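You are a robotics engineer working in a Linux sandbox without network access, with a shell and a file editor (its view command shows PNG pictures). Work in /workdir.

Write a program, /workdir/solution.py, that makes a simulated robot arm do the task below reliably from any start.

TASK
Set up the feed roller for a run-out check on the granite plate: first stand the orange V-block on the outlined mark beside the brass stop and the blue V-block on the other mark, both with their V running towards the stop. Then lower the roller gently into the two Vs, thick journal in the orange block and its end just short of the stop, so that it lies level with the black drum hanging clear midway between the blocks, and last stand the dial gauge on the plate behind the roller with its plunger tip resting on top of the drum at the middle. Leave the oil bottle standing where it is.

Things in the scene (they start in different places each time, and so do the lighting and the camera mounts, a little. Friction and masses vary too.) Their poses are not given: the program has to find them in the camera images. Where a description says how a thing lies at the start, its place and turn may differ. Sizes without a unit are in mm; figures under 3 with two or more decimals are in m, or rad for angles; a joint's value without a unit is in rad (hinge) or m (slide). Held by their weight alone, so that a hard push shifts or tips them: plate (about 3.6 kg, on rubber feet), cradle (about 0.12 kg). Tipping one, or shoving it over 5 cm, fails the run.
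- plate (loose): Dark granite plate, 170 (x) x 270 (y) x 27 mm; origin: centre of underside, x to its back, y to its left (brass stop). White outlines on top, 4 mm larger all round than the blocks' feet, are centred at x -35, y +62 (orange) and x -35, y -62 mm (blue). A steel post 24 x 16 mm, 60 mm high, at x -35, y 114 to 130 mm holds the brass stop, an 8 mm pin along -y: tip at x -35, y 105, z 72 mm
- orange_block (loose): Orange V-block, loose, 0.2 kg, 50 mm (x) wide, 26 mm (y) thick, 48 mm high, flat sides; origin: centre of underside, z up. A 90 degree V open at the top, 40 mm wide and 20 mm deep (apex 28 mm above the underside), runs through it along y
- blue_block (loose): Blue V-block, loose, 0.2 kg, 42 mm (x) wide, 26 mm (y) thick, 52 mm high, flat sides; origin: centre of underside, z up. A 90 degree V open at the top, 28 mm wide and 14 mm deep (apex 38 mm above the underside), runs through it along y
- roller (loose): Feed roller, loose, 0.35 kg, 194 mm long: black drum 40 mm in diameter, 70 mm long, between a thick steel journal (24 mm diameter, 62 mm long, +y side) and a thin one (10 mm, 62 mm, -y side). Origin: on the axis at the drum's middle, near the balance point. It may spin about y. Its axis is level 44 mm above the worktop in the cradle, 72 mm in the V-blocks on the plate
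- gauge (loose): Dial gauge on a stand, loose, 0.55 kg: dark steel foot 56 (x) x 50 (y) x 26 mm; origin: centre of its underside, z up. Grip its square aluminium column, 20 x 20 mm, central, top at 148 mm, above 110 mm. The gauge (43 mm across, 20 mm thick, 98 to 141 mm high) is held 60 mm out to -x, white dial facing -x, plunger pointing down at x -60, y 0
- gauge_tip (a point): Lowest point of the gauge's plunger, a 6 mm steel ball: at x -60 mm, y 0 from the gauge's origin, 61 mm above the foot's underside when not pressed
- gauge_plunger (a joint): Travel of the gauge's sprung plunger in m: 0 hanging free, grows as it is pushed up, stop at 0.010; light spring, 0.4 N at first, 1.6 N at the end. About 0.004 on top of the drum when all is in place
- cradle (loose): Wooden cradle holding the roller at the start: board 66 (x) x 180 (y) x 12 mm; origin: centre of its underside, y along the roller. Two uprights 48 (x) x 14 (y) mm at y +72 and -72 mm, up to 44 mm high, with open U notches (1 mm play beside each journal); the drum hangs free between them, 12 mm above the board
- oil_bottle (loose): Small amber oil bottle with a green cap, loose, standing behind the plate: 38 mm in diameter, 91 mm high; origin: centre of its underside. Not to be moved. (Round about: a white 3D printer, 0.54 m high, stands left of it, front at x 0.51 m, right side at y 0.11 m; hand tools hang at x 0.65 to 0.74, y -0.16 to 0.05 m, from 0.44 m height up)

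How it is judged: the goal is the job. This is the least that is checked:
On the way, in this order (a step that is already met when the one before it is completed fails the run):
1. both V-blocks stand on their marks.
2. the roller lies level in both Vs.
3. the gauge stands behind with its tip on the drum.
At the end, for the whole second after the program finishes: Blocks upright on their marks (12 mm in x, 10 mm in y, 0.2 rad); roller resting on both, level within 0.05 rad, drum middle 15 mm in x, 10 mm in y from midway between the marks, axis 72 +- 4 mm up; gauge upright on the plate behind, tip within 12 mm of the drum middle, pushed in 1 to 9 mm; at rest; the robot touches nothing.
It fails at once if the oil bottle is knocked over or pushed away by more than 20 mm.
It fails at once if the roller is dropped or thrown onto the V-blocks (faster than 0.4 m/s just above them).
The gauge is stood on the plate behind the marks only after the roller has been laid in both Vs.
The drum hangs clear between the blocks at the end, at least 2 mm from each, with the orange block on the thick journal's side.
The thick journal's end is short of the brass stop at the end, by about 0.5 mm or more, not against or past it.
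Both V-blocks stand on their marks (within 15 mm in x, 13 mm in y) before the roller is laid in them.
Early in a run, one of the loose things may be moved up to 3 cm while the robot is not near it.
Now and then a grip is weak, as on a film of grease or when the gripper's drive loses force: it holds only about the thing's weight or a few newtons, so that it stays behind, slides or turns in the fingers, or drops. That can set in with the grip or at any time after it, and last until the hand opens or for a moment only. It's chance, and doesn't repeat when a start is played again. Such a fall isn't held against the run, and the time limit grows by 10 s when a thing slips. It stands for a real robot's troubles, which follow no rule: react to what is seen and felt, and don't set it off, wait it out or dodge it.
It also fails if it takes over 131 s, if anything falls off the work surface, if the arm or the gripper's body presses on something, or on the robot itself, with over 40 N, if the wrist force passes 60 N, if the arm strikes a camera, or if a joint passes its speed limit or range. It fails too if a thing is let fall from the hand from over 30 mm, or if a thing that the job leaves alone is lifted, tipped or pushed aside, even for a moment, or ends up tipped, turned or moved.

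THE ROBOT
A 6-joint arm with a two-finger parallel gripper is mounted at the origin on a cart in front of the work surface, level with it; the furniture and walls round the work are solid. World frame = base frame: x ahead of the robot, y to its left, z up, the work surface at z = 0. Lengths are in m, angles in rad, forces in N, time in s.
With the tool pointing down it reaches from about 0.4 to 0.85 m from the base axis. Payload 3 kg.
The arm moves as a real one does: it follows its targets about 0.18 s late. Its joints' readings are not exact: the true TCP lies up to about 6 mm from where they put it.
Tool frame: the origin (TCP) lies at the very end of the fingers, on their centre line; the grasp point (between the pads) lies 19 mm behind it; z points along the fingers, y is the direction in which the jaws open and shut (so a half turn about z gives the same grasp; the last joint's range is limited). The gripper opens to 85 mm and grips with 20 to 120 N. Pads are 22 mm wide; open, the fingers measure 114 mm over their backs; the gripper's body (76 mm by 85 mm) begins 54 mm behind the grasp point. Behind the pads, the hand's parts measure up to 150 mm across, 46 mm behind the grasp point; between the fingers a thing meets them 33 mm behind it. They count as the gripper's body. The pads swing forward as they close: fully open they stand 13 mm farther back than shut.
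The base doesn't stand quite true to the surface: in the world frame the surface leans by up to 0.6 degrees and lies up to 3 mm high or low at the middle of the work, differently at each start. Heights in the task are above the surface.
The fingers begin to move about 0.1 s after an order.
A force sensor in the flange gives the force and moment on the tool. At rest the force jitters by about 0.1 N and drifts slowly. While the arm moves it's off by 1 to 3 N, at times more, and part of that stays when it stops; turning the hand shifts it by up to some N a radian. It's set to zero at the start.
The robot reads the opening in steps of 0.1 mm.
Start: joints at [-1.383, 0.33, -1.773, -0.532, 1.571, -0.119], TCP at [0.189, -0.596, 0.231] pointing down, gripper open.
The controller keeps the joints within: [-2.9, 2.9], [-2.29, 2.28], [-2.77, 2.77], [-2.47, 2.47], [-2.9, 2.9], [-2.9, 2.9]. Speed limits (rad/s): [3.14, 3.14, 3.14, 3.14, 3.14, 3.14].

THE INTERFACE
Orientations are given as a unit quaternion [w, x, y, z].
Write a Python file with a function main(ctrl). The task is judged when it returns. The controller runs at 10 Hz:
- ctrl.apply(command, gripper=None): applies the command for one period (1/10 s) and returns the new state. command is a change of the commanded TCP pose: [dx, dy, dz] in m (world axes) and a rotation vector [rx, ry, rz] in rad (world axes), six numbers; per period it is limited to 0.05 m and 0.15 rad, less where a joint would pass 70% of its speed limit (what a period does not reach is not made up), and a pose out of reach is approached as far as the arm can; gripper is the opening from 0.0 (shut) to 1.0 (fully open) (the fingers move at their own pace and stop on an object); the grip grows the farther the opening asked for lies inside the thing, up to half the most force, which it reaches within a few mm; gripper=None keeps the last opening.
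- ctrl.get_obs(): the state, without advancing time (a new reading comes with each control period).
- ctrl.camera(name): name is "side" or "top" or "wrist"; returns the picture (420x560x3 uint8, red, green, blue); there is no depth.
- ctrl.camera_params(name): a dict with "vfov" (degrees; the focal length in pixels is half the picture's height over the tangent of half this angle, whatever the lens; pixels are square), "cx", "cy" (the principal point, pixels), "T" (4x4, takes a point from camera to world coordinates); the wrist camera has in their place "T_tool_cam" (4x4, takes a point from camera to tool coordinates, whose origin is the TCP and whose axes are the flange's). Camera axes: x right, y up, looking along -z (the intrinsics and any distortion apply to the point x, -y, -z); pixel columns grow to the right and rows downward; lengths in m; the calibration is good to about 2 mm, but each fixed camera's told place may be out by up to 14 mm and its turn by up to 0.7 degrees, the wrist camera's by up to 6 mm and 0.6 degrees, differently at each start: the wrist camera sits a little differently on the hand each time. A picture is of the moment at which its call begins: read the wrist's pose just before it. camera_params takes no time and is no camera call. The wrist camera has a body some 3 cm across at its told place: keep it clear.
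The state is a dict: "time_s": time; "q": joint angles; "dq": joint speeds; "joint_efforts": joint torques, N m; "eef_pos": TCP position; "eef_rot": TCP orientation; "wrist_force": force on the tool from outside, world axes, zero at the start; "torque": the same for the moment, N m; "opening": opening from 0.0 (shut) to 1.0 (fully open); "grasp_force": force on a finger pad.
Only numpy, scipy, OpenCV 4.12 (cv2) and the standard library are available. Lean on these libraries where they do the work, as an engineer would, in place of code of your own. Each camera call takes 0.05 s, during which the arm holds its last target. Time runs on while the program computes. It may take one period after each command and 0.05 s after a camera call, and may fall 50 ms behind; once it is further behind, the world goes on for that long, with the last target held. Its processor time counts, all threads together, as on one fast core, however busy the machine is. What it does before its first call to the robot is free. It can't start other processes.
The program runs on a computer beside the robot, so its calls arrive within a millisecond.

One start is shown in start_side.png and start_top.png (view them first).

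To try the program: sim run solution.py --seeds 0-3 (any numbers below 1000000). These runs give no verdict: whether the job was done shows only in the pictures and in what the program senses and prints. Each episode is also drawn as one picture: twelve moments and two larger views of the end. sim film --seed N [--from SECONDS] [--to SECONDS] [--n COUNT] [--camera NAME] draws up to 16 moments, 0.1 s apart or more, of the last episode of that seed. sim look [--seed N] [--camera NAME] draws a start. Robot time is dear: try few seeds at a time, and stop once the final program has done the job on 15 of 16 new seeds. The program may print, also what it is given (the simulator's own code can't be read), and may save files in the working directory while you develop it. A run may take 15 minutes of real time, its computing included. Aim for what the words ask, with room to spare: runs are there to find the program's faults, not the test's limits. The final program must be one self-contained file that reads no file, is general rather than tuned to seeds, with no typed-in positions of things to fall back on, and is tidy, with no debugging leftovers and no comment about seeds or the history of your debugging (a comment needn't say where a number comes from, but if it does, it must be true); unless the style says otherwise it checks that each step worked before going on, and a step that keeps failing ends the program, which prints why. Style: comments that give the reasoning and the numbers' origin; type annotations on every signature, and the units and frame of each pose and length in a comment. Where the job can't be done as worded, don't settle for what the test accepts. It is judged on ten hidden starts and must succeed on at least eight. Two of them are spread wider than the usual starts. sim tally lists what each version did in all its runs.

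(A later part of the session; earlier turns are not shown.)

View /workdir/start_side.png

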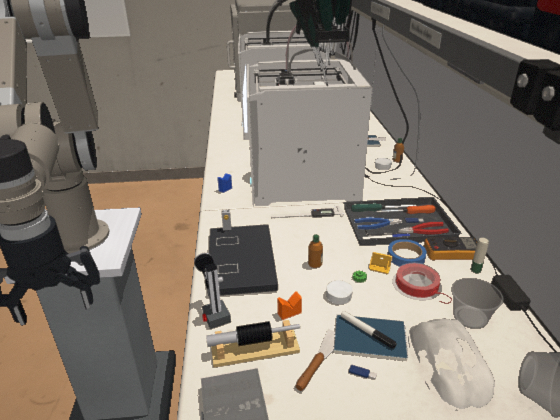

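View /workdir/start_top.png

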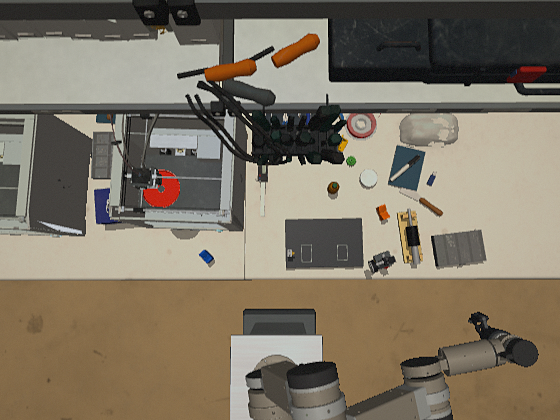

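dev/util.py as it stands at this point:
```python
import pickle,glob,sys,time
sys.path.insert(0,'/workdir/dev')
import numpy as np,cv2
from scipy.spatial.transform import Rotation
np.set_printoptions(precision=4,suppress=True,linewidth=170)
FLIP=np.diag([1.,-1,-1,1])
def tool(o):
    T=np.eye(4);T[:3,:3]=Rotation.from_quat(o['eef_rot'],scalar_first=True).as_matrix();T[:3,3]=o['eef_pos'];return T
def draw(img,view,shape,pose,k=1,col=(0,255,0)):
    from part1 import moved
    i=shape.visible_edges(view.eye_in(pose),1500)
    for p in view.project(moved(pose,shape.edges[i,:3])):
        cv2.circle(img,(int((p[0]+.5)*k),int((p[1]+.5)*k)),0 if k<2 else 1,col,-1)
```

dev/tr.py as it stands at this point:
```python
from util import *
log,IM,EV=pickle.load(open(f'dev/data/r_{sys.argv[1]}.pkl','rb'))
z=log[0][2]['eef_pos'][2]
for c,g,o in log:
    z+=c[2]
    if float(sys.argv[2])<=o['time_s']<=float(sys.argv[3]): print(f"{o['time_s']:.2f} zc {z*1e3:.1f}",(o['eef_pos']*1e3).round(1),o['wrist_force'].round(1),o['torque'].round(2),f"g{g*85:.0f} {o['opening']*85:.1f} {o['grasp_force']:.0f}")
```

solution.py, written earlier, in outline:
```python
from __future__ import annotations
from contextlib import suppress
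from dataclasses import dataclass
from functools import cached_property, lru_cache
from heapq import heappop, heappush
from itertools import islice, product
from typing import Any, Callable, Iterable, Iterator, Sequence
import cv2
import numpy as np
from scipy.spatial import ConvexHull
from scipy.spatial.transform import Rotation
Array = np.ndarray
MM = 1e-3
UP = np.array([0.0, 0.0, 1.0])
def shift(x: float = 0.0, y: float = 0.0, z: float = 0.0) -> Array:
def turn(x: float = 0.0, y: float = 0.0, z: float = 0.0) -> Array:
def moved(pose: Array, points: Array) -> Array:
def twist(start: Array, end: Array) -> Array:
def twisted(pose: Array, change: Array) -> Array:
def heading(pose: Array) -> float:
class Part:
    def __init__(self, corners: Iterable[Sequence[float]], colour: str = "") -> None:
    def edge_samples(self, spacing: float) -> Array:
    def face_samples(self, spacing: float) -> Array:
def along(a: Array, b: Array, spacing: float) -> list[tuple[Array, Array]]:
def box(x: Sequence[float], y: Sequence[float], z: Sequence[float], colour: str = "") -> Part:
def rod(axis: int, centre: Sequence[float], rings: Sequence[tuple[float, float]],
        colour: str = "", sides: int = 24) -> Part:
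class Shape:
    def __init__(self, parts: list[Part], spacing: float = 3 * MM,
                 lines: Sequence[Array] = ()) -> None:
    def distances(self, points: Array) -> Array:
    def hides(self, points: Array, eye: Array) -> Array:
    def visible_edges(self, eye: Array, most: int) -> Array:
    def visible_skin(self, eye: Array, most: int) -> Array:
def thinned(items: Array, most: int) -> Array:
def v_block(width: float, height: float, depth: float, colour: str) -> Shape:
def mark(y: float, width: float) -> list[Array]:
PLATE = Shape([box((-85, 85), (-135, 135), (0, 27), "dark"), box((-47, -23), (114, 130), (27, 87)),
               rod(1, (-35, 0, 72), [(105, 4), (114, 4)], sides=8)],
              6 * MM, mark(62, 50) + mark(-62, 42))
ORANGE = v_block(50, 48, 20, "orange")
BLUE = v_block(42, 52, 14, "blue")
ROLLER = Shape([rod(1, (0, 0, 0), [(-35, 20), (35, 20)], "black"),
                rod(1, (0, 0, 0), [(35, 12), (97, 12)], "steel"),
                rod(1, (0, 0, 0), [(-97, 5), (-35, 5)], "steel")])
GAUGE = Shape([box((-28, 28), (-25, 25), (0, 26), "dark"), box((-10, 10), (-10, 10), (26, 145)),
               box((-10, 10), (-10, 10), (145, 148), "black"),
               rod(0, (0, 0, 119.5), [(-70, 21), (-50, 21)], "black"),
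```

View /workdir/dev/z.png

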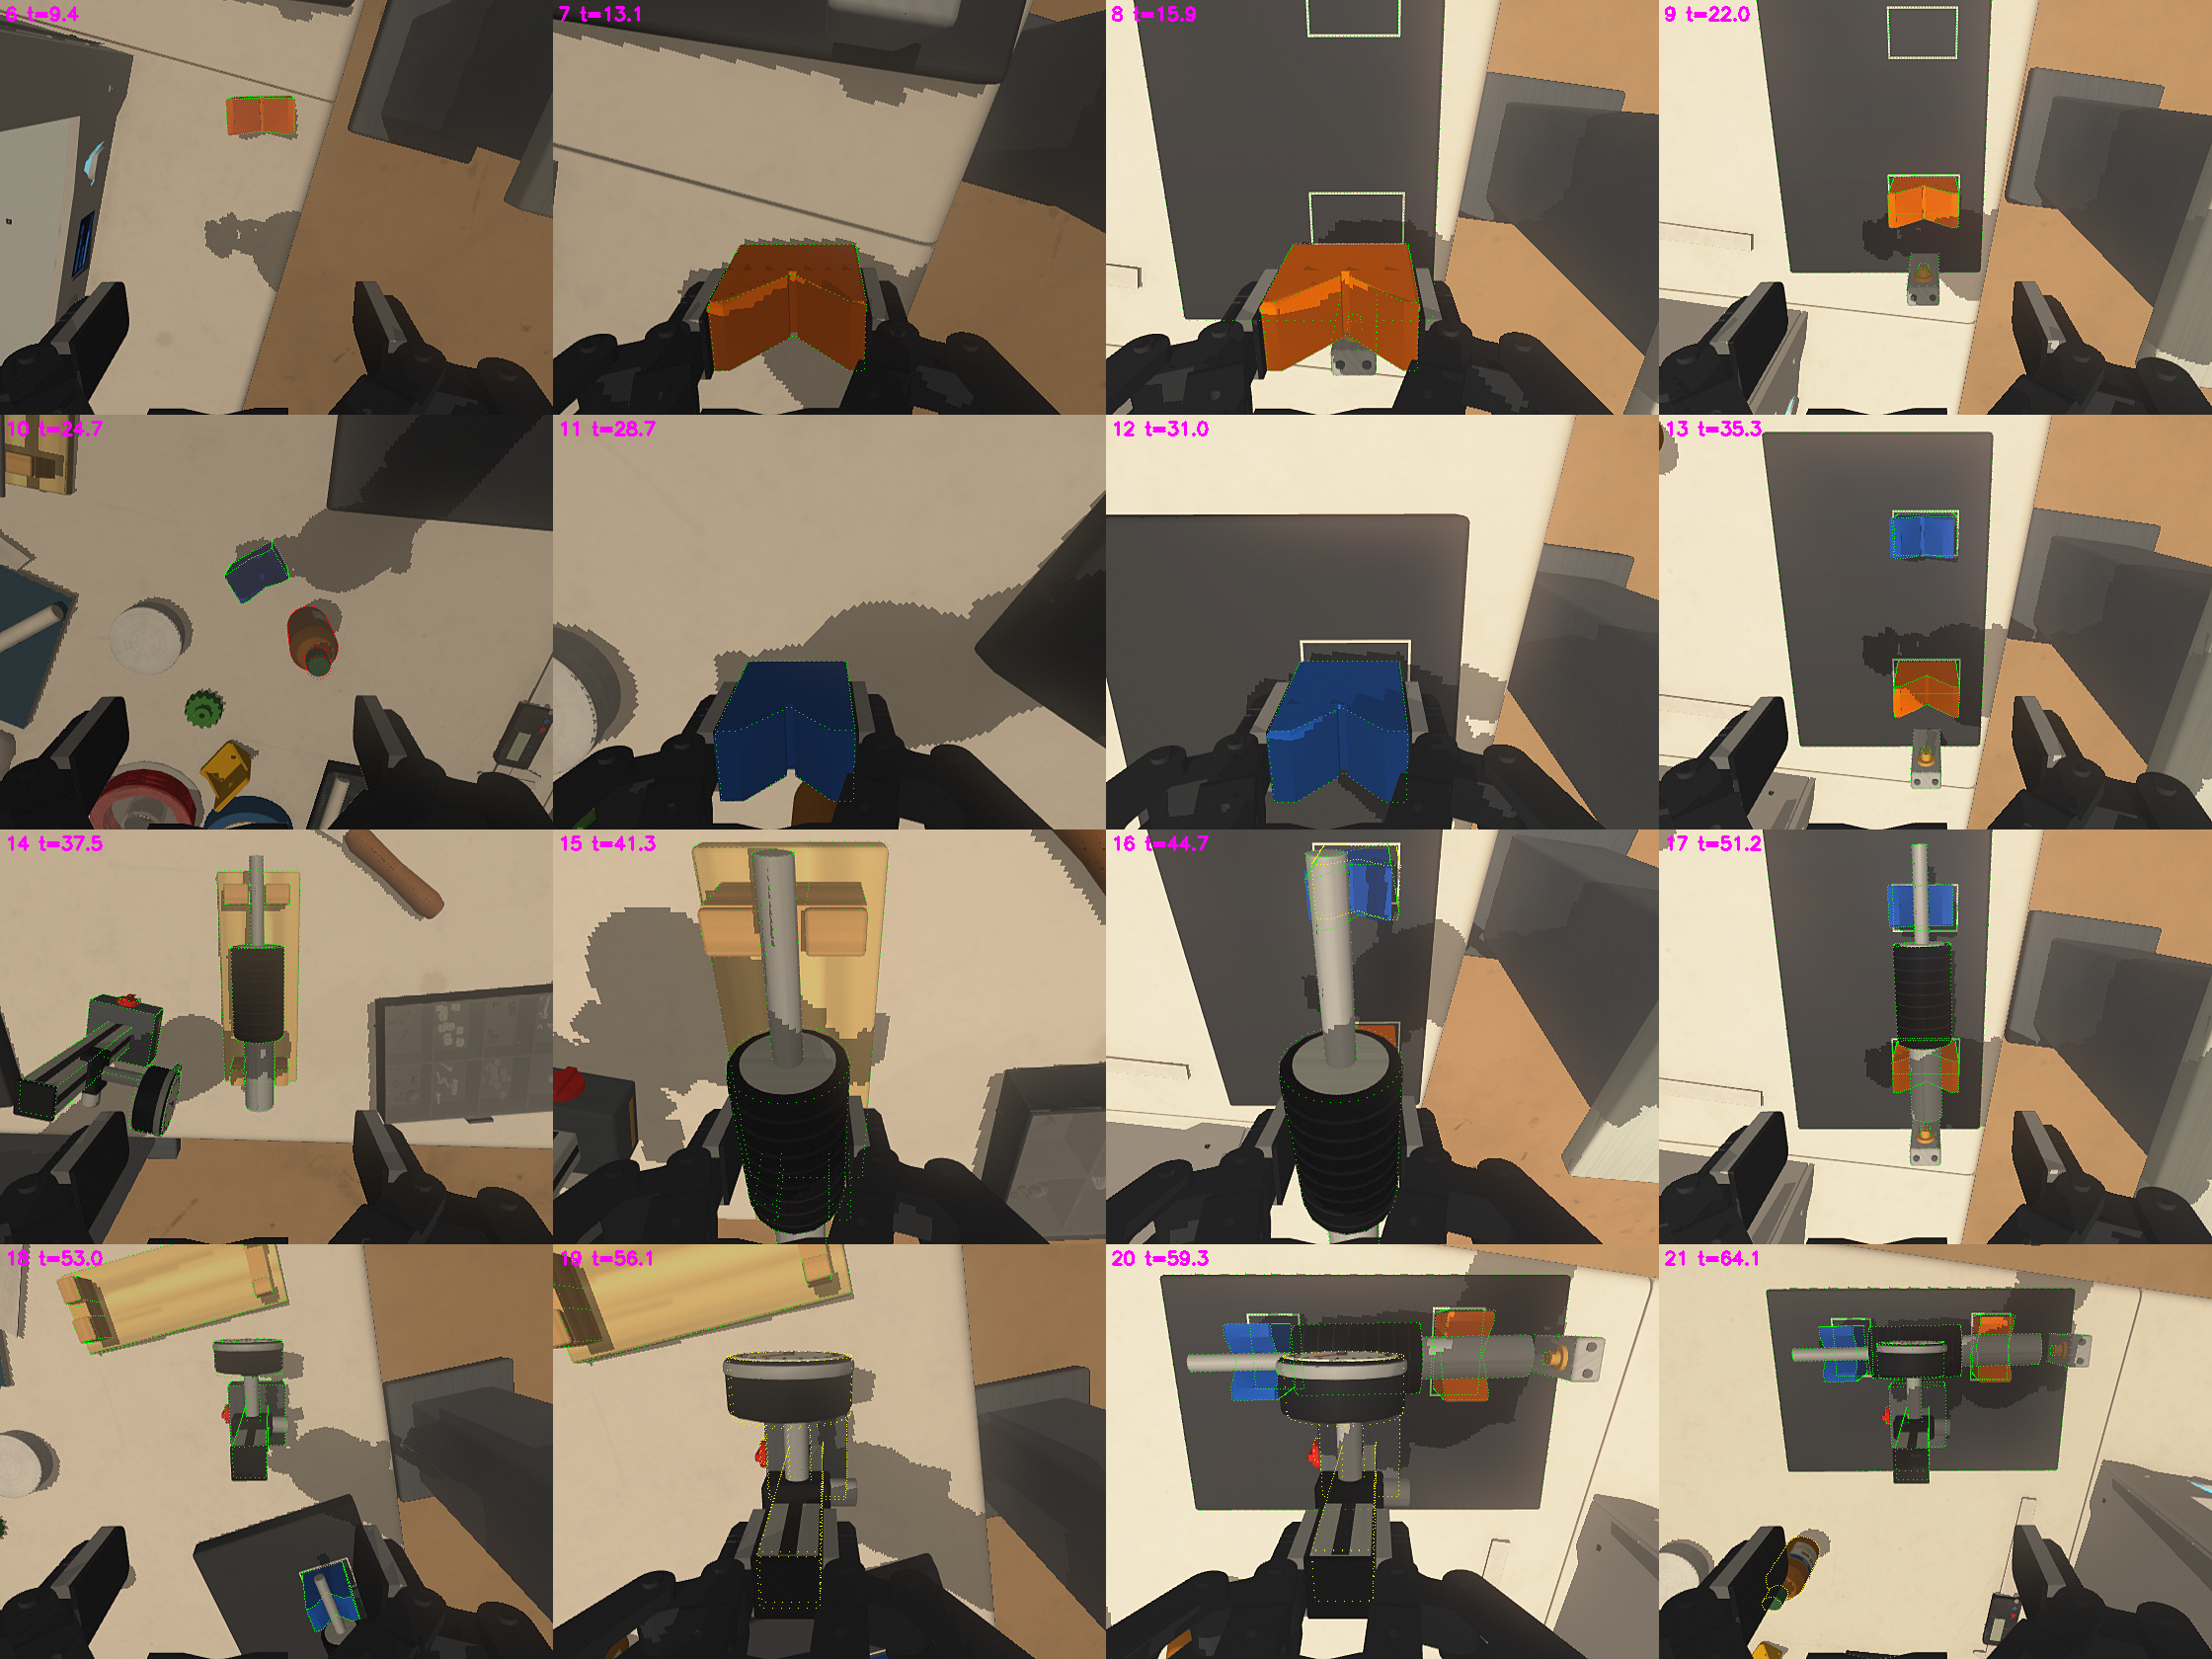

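```bash
cd /workdir; cat > dev/t5.py <<'E'
from util import *
sys.path.insert(0,'/workdir')
from solution import *
obs=[]
for f in glob.glob('dev/data/r_*'):
    log,IM,EV=pickle.load(open(f,'rb')); last={}
    for e in EV:
        if e[0]=='search' and e[2]=='GAUGE' and IM[e[1]][0]=='wrist' and e[3]>.55 and e[1] not in last:
            nm,o,im,par=IM[e[1]]; v=View(im,par,e[5]); v.mask_out(hand_parts(round(85*min(1,o['opening']))),tool(o)); last[e[1]]=1; obs.append([v,e[4]])
print(len(obs))
P=dict(cap=10,capz=145,col=10,r=21,x0=-69,x1=-50,rb=21.5,b0=-71,b1=-67,az=88,ar=5,cx0=-17,cx1=0,cy=13,cz0=80,cz1=96,fx=28,fy=25,dz=119.5,lx=-46,ly=6,lz=80)
def mk(p):
    return Shape([box((-p['fx'],p['fx']),(-p['fy'],p['fy']),(0,26),'dark'),box((-p['col'],p['col']),(-p['col'],p['col']),(26,p['capz'])),
      box((-p['cap'],p['cap']),(-p['cap'],p['cap']),(p['capz'],148),'black'),
      rod(0,(0,0,p['dz']),[(p['b1'],p['r']),(p['x1'],p['r'])],'black'),rod(0,(0,0,p['dz']),[(p['b0'],p['rb']),(p['b1'],p['rb'])]),
      rod(0,(0,0,p['az']),[(-54,p['ar']),(p['cx0'],p['ar'])],sides=12),box((p['cx0'],p['cx1']),(-p['cy'],p['cy']),(p['cz0'],p['cz1']),'black'),
      rod(2,(-60,0,0),[(61,2),(99,4)],sides=8),rod(1,(0,0,13),[(-30,8),(-25,8)],'red',sides=12)])
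def q(sh):
    t=[]
    for v,p in obs:
        i=sh.visible_edges(v.eye_in(p),5000); pts=moved(p,sh.edges[i,:3]); i=i[v.sees(pts)]
        _,px,n=v.edge_pixels(sh.edges[i],p); er,st=edge_offsets(v,px,n,sh.painted[i],3)
        t.append((ramp(st,.02,.1)*np.exp(-er**2/2)).mean())
    return np.mean(t)
print(q(GAUGE))
for it,d in enumerate((2,1,1,.5,.5,.3)):
    sh=mk(P)
    for o in obs: o[1]=fit_edges(o[0],sh,o[1],np.diag([.01,.01,.005,.005,.005,.1]),(4,3,2))
    b=q(sh)
    for k in P:
        if k in('x0','lx','ly','lz','fx','fy','col','dz'):continue
        for s in(d,-d):
            Q=dict(P);Q[k]+=s
            if Q['capz']>146.5: continue
            x=q(mk(Q))
            if x>b+.0005: b,P=x,Q;break
    print(b,P)
sh=mk(P);print([round(o[1][2,3]*1e3,1) for o in obs]);print([round(float(match_scores(v,sh,p,np.zeros((1,3)),1,300,blind=.15)[0]),2) for v,p in obs])
L=[]
for v,p in obs[:12]:
    c=v.project(moved(p,np.array([-.02,0,.1])));big=cv2.resize((255*(v.image/255)**.6).astype(np.uint8),None,fx=2,fy=2,interpolation=cv2.INTER_CUBIC);draw(big,v,sh,p,2)
    L.append(cv2.getRectSubPix(big,(480,520),tuple(c*2))[...,::-1])
cv2.imwrite('dev/z.png',np.vstack([np.hstack(L[k:k+4]) for k in (0,4,8)]))
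E
OMP_NUM_THREADS=1 python3 dev/t5.py; python3 dev/tr.py 6d312 47.5 49.4;python3 dev/tr.py 6d312 60.5 62.4
```

View /workdir/dev/z.png

```text
17
0.571501453831457
0.5571076739751746 {'cap': 10, 'capz': 145, 'col': 10, 'r': 21, 'x0': -69, 'x1': -50, 'rb': 21.5, 'b0': -71, 'b1': -69, 'az': 88, 'ar': 5, 'cx0': -15, 'cx1': -2, 'cy': 15, 'cz0': 80, 'cz1': 96, 'fx': 28, 'fy': 25, 'dz': 119.5, 'lx': -46, 'ly': 6, 'lz': 80}
0.5741919139048957 {'cap': 10, 'capz': 145, 'col': 10, 'r': 21, 'x0': -69, 'x1': -51, 'rb': 21.5, 'b0': -71, 'b1': -69, 'az': 89, 'ar': 5, 'cx0': -15, 'cx1': -2, 'cy': 15, 'cz0': 80, 'cz1': 96, 'fx': 28, 'fy': 25, 'dz': 119.5, 'lx': -46, 'ly': 6, 'lz': 80}
0.582722832463951 {'cap': 10, 'capz': 145, 'col': 10, 'r': 21, 'x0': -69, 'x1': -51, 'rb': 21.5, 'b0': -71, 'b1': -69, 'az': 89, 'ar': 5, 'cx0': -15, 'cx1': -2, 'cy': 15, 'cz0': 80, 'cz1': 96, 'fx': 28, 'fy': 25, 'dz': 119.5, 'lx': -46, 'ly': 6, 'lz': 80}
0.5853826456783598 {'cap': 10, 'capz': 144.5, 'col': 10, 'r': 21, 'x0': -69, 'x1': -51, 'rb': 21.5, 'b0': -71, 'b1': -69, 'az': 89, 'ar': 5, 'cx0': -15, 'cx1': -2, 'cy': 15, 'cz0': 80, 'cz1': 96, 'fx': 28, 'fy': 25, 'dz': 119.5, 'lx': -46, 'ly': 6, 'lz': 80}
0.5926317571871688 {'cap': 10, 'capz': 144.5, 'col': 10, 'r': 21, 'x0': -69, 'x1': -51, 'rb': 21.5, 'b0': -70.5, 'b1': -69, 'az': 89, 'ar': 5, 'cx0': -15, 'cx1': -2.5, 'cy': 14.5, 'cz0': 80, 'cz1': 96, 'fx': 28, 'fy': 25, 'dz': 119.5, 'lx': -46, 'ly': 6, 'lz': 80}
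0.6067229892472339 {'cap': 10, 'capz': 144.8, 'col': 10, 'r': 21, 'x0': -69, 'x1': -51.3, 'rb': 21.2, 'b0': -70.5, 'b1': -69, 'az': 89, 'ar': 5.3, 'cx0': -15, 'cx1': -2.5, 'cy': 14.5, 'cz0': 80, 'cz1': 96, 'fx': 28, 'fy': 25, 'dz': 119.5, 'lx': -46, 'ly': 6, 'lz': 80}
[np.float64(1.7), np.float64(-5.0), np.float64(1.2), np.float64(11.1), np.float64(53.9), np.float64(28.4), np.float64(-6.7), np.float64(-5.8), np.float64(-0.4), np.float64(8.1), np.float64(44.2), np.float64(21.5), np.float64(-0.2), np.float64(-0.3), np.float64(12.3), np.float64(105.8), np.float64(12.2)]
[0.79, 0.75, 0.83, 0.76, 0.76, 0.8, 0.78, 0.8, 0.79, 0.72, 0.68, 0.78, 0.83, 0.8, 0.73, 0.74, 0.74]
47.55 zc 75.1 [424.7 -84.   82.1] [ 0.5 -1.  -3.8] [-0.42 -0.07 -0.  ] g0 38.1 60
47.65 zc 72.6 [424.6 -84.   78.4] [-0.3 -1.1 -3.7] [-0.42 -0.07  0.  ] g0 38.1 60
47.75 zc 70.7 [424.6 -84.   75.4] [-0.2 -0.7 -3.6] [-0.43 -0.07  0.  ] g0 38.1 60
47.85 zc 69.2 [424.6 -84.   73. ] [-0.1 -0.9 -3.6] [-0.42 -0.07  0.  ] g0 38.1 60
47.95 zc 68.1 [424.6 -84.   71.1] [-0.1 -0.7 -4.2] [-0.42 -0.07  0.01] g0 38.1 60
48.05 zc 67.2 [424.6 -84.   69.7] [ 0.2 -1.3 -3.5] [-0.43 -0.07  0.  ] g0 38.1 60
48.15 zc 66.3 [424.6 -84.   68.6] [-0.  -1.1 -3.8] [-0.42 -0.07  0.  ] g0 38.1 60
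48.25 zc 65.4 [424.6 -84.   67.6] [-0.4 -1.  -3.9] [-0.42 -0.06  0.01] g0 38.1 60
48.35 zc 64.5 [424.6 -84.   66.7] [-0.2 -1.1 -4.2] [-0.43 -0.07  0.  ] g0 38.1 60
48.45 zc 63.6 [424.6 -84.   65.8] [-0.4 -1.1 -3.8] [-0.42 -0.07  0.  ] g0 38.1 60
48.55 zc 62.7 [424.6 -84.   64.9] [-0.1 -1.1 -4.1] [-0.42 -0.07  0.01] g0 38.1 60
48.65 zc 61.8 [424.6 -84.   64. ] [-0.6 -1.1 -4.2] [-0.42 -0.07  0.  ] g0 38.1 60
48.75 zc 60.9 [424.6 -84.   63.1] [-0.2 -0.8 -3.7] [-0.41 -0.03  0.03] g0 38.1 60
48.85 zc 60.0 [425.  -84.2  62.5] [-0.9 -0.7  3. ] [0.07 0.12 0.3 ] g0 38.1 61
48.95 zc 62.5 [425.1 -84.2  62. ] [-1.8 -1.4  5.8] [0.16 0.28 0.46] g0 38.2 61
49.05 zc 62.5 [425.1 -84.2  62. ] [-1.5 -1.1  5.9] [0.15 0.28 0.45] g0 38.2 61
49.15 zc 62.5 [425.1 -84.2  62. ] [-1.8 -1.3  5.8] [0.15 0.27 0.45] g56 38.2 61
49.25 zc 62.5 [425.1 -84.2  62. ] [-0.3 -1.2 -0.2] [-0.19 -0.03 -0.  ] g56 51.2 0
49.35 zc 62.5 [424.7 -84.   61.7] [-0.3 -1.  -0.6] [-0.19 -0.04  0.  ] g56 56.0 0
60.58 zc 151.2 [486.2 -78.8 153.8] [-5.9  0.9 -5.4] [ 0.01  0.   -0.01] g0 19.3 59
60.67 zc 150.3 [486.2 -79.1 152.6] [-5.7  1.6 -4.9] [-0.06  0.01 -0.  ] g0 19.3 59
60.77 zc 149.4 [486.1 -79.6 151.6] [-6.   1.3 -4.5] [ 0.01 -0.   -0.01] g0 19.3 59
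60.88 zc 148.5 [486.  -79.8 150.6] [-5.8  1.4 -4.7] [ 0.01  0.   -0.01] g0 19.3 59
60.98 zc 147.6 [486.  -79.9 149.7] [-6.   1.7 -5.1] [ 0.01  0.01 -0.01] g0 19.3 59
61.08 zc 146.7 [486.  -80.  148.8] [-6.   1.7 -4.7] [ 0.02  0.01 -0.01] g0 19.3 59
61.17 zc 145.8 [486.  -80.  147.9] [-5.9  1.3 -5. ] [ 0.02  0.01 -0.01] g0 19.3 59
61.27 zc 144.9 [486. -80. 147.] [-5.4  1.2 -4.7] [ 0.01  0.01 -0.01] g0 19.3 59
61.38 zc 144.0 [486.  -80.  146.1] [-6.1  1.3 -5.2] [ 0.01  0.01 -0.01] g0 19.3 59
61.48 zc 143.1 [486.  -80.  145.2] [-5.7  1.1 -4.8] [ 0.01  0.01 -0.  ] g0 19.3 59
61.58 zc 142.2 [486.  -80.  144.3] [-5.8  0.9 -4.9] [ 0.01  0.01 -0.01] g0 19.3 59
61.67 zc 141.3 [486.  -80.  143.4] [-5.6  1.1 -4.4] [ 0.01  0.01 -0.01] g0 19.3 59
61.77 zc 140.4 [486.  -80.  142.5] [-5.7  1.3 -4.2] [ 0.01  0.06 -0.01] g0 19.3 59
61.88 zc 139.5 [486.  -80.  141.6] [-5.5  1.5 -3.8] [ 0.02  0.06 -0.01] g0 19.3 59
61.98 zc 139.5 [486.  -80.  140.8] [-5.5  1.6 -4.2] [ 0.02  0.06 -0.01] g0 19.3 59
62.08 zc 139.5 [486.  -80.  140.3] [-5.8  1.2 -3.7] [ 0.03  0.06 -0.01] g0 19.3 59
62.17 zc 139.5 [486.  -80.  140.2] [-5.5  1.3 -4. ] [ 0.02  0.05 -0.01] g36 19.3 59
62.27 zc 139.5 [486.2 -80.  140.4] [-5.5  1.3  1. ] [ 0.02  0.03 -0.01] g36 32.4 0
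62.38 zc 139.5 [486.2 -80.  140.4] [-5.4  1.4  0.7] [ 0.01  0.04 -0.01] g36 35.9 0
```

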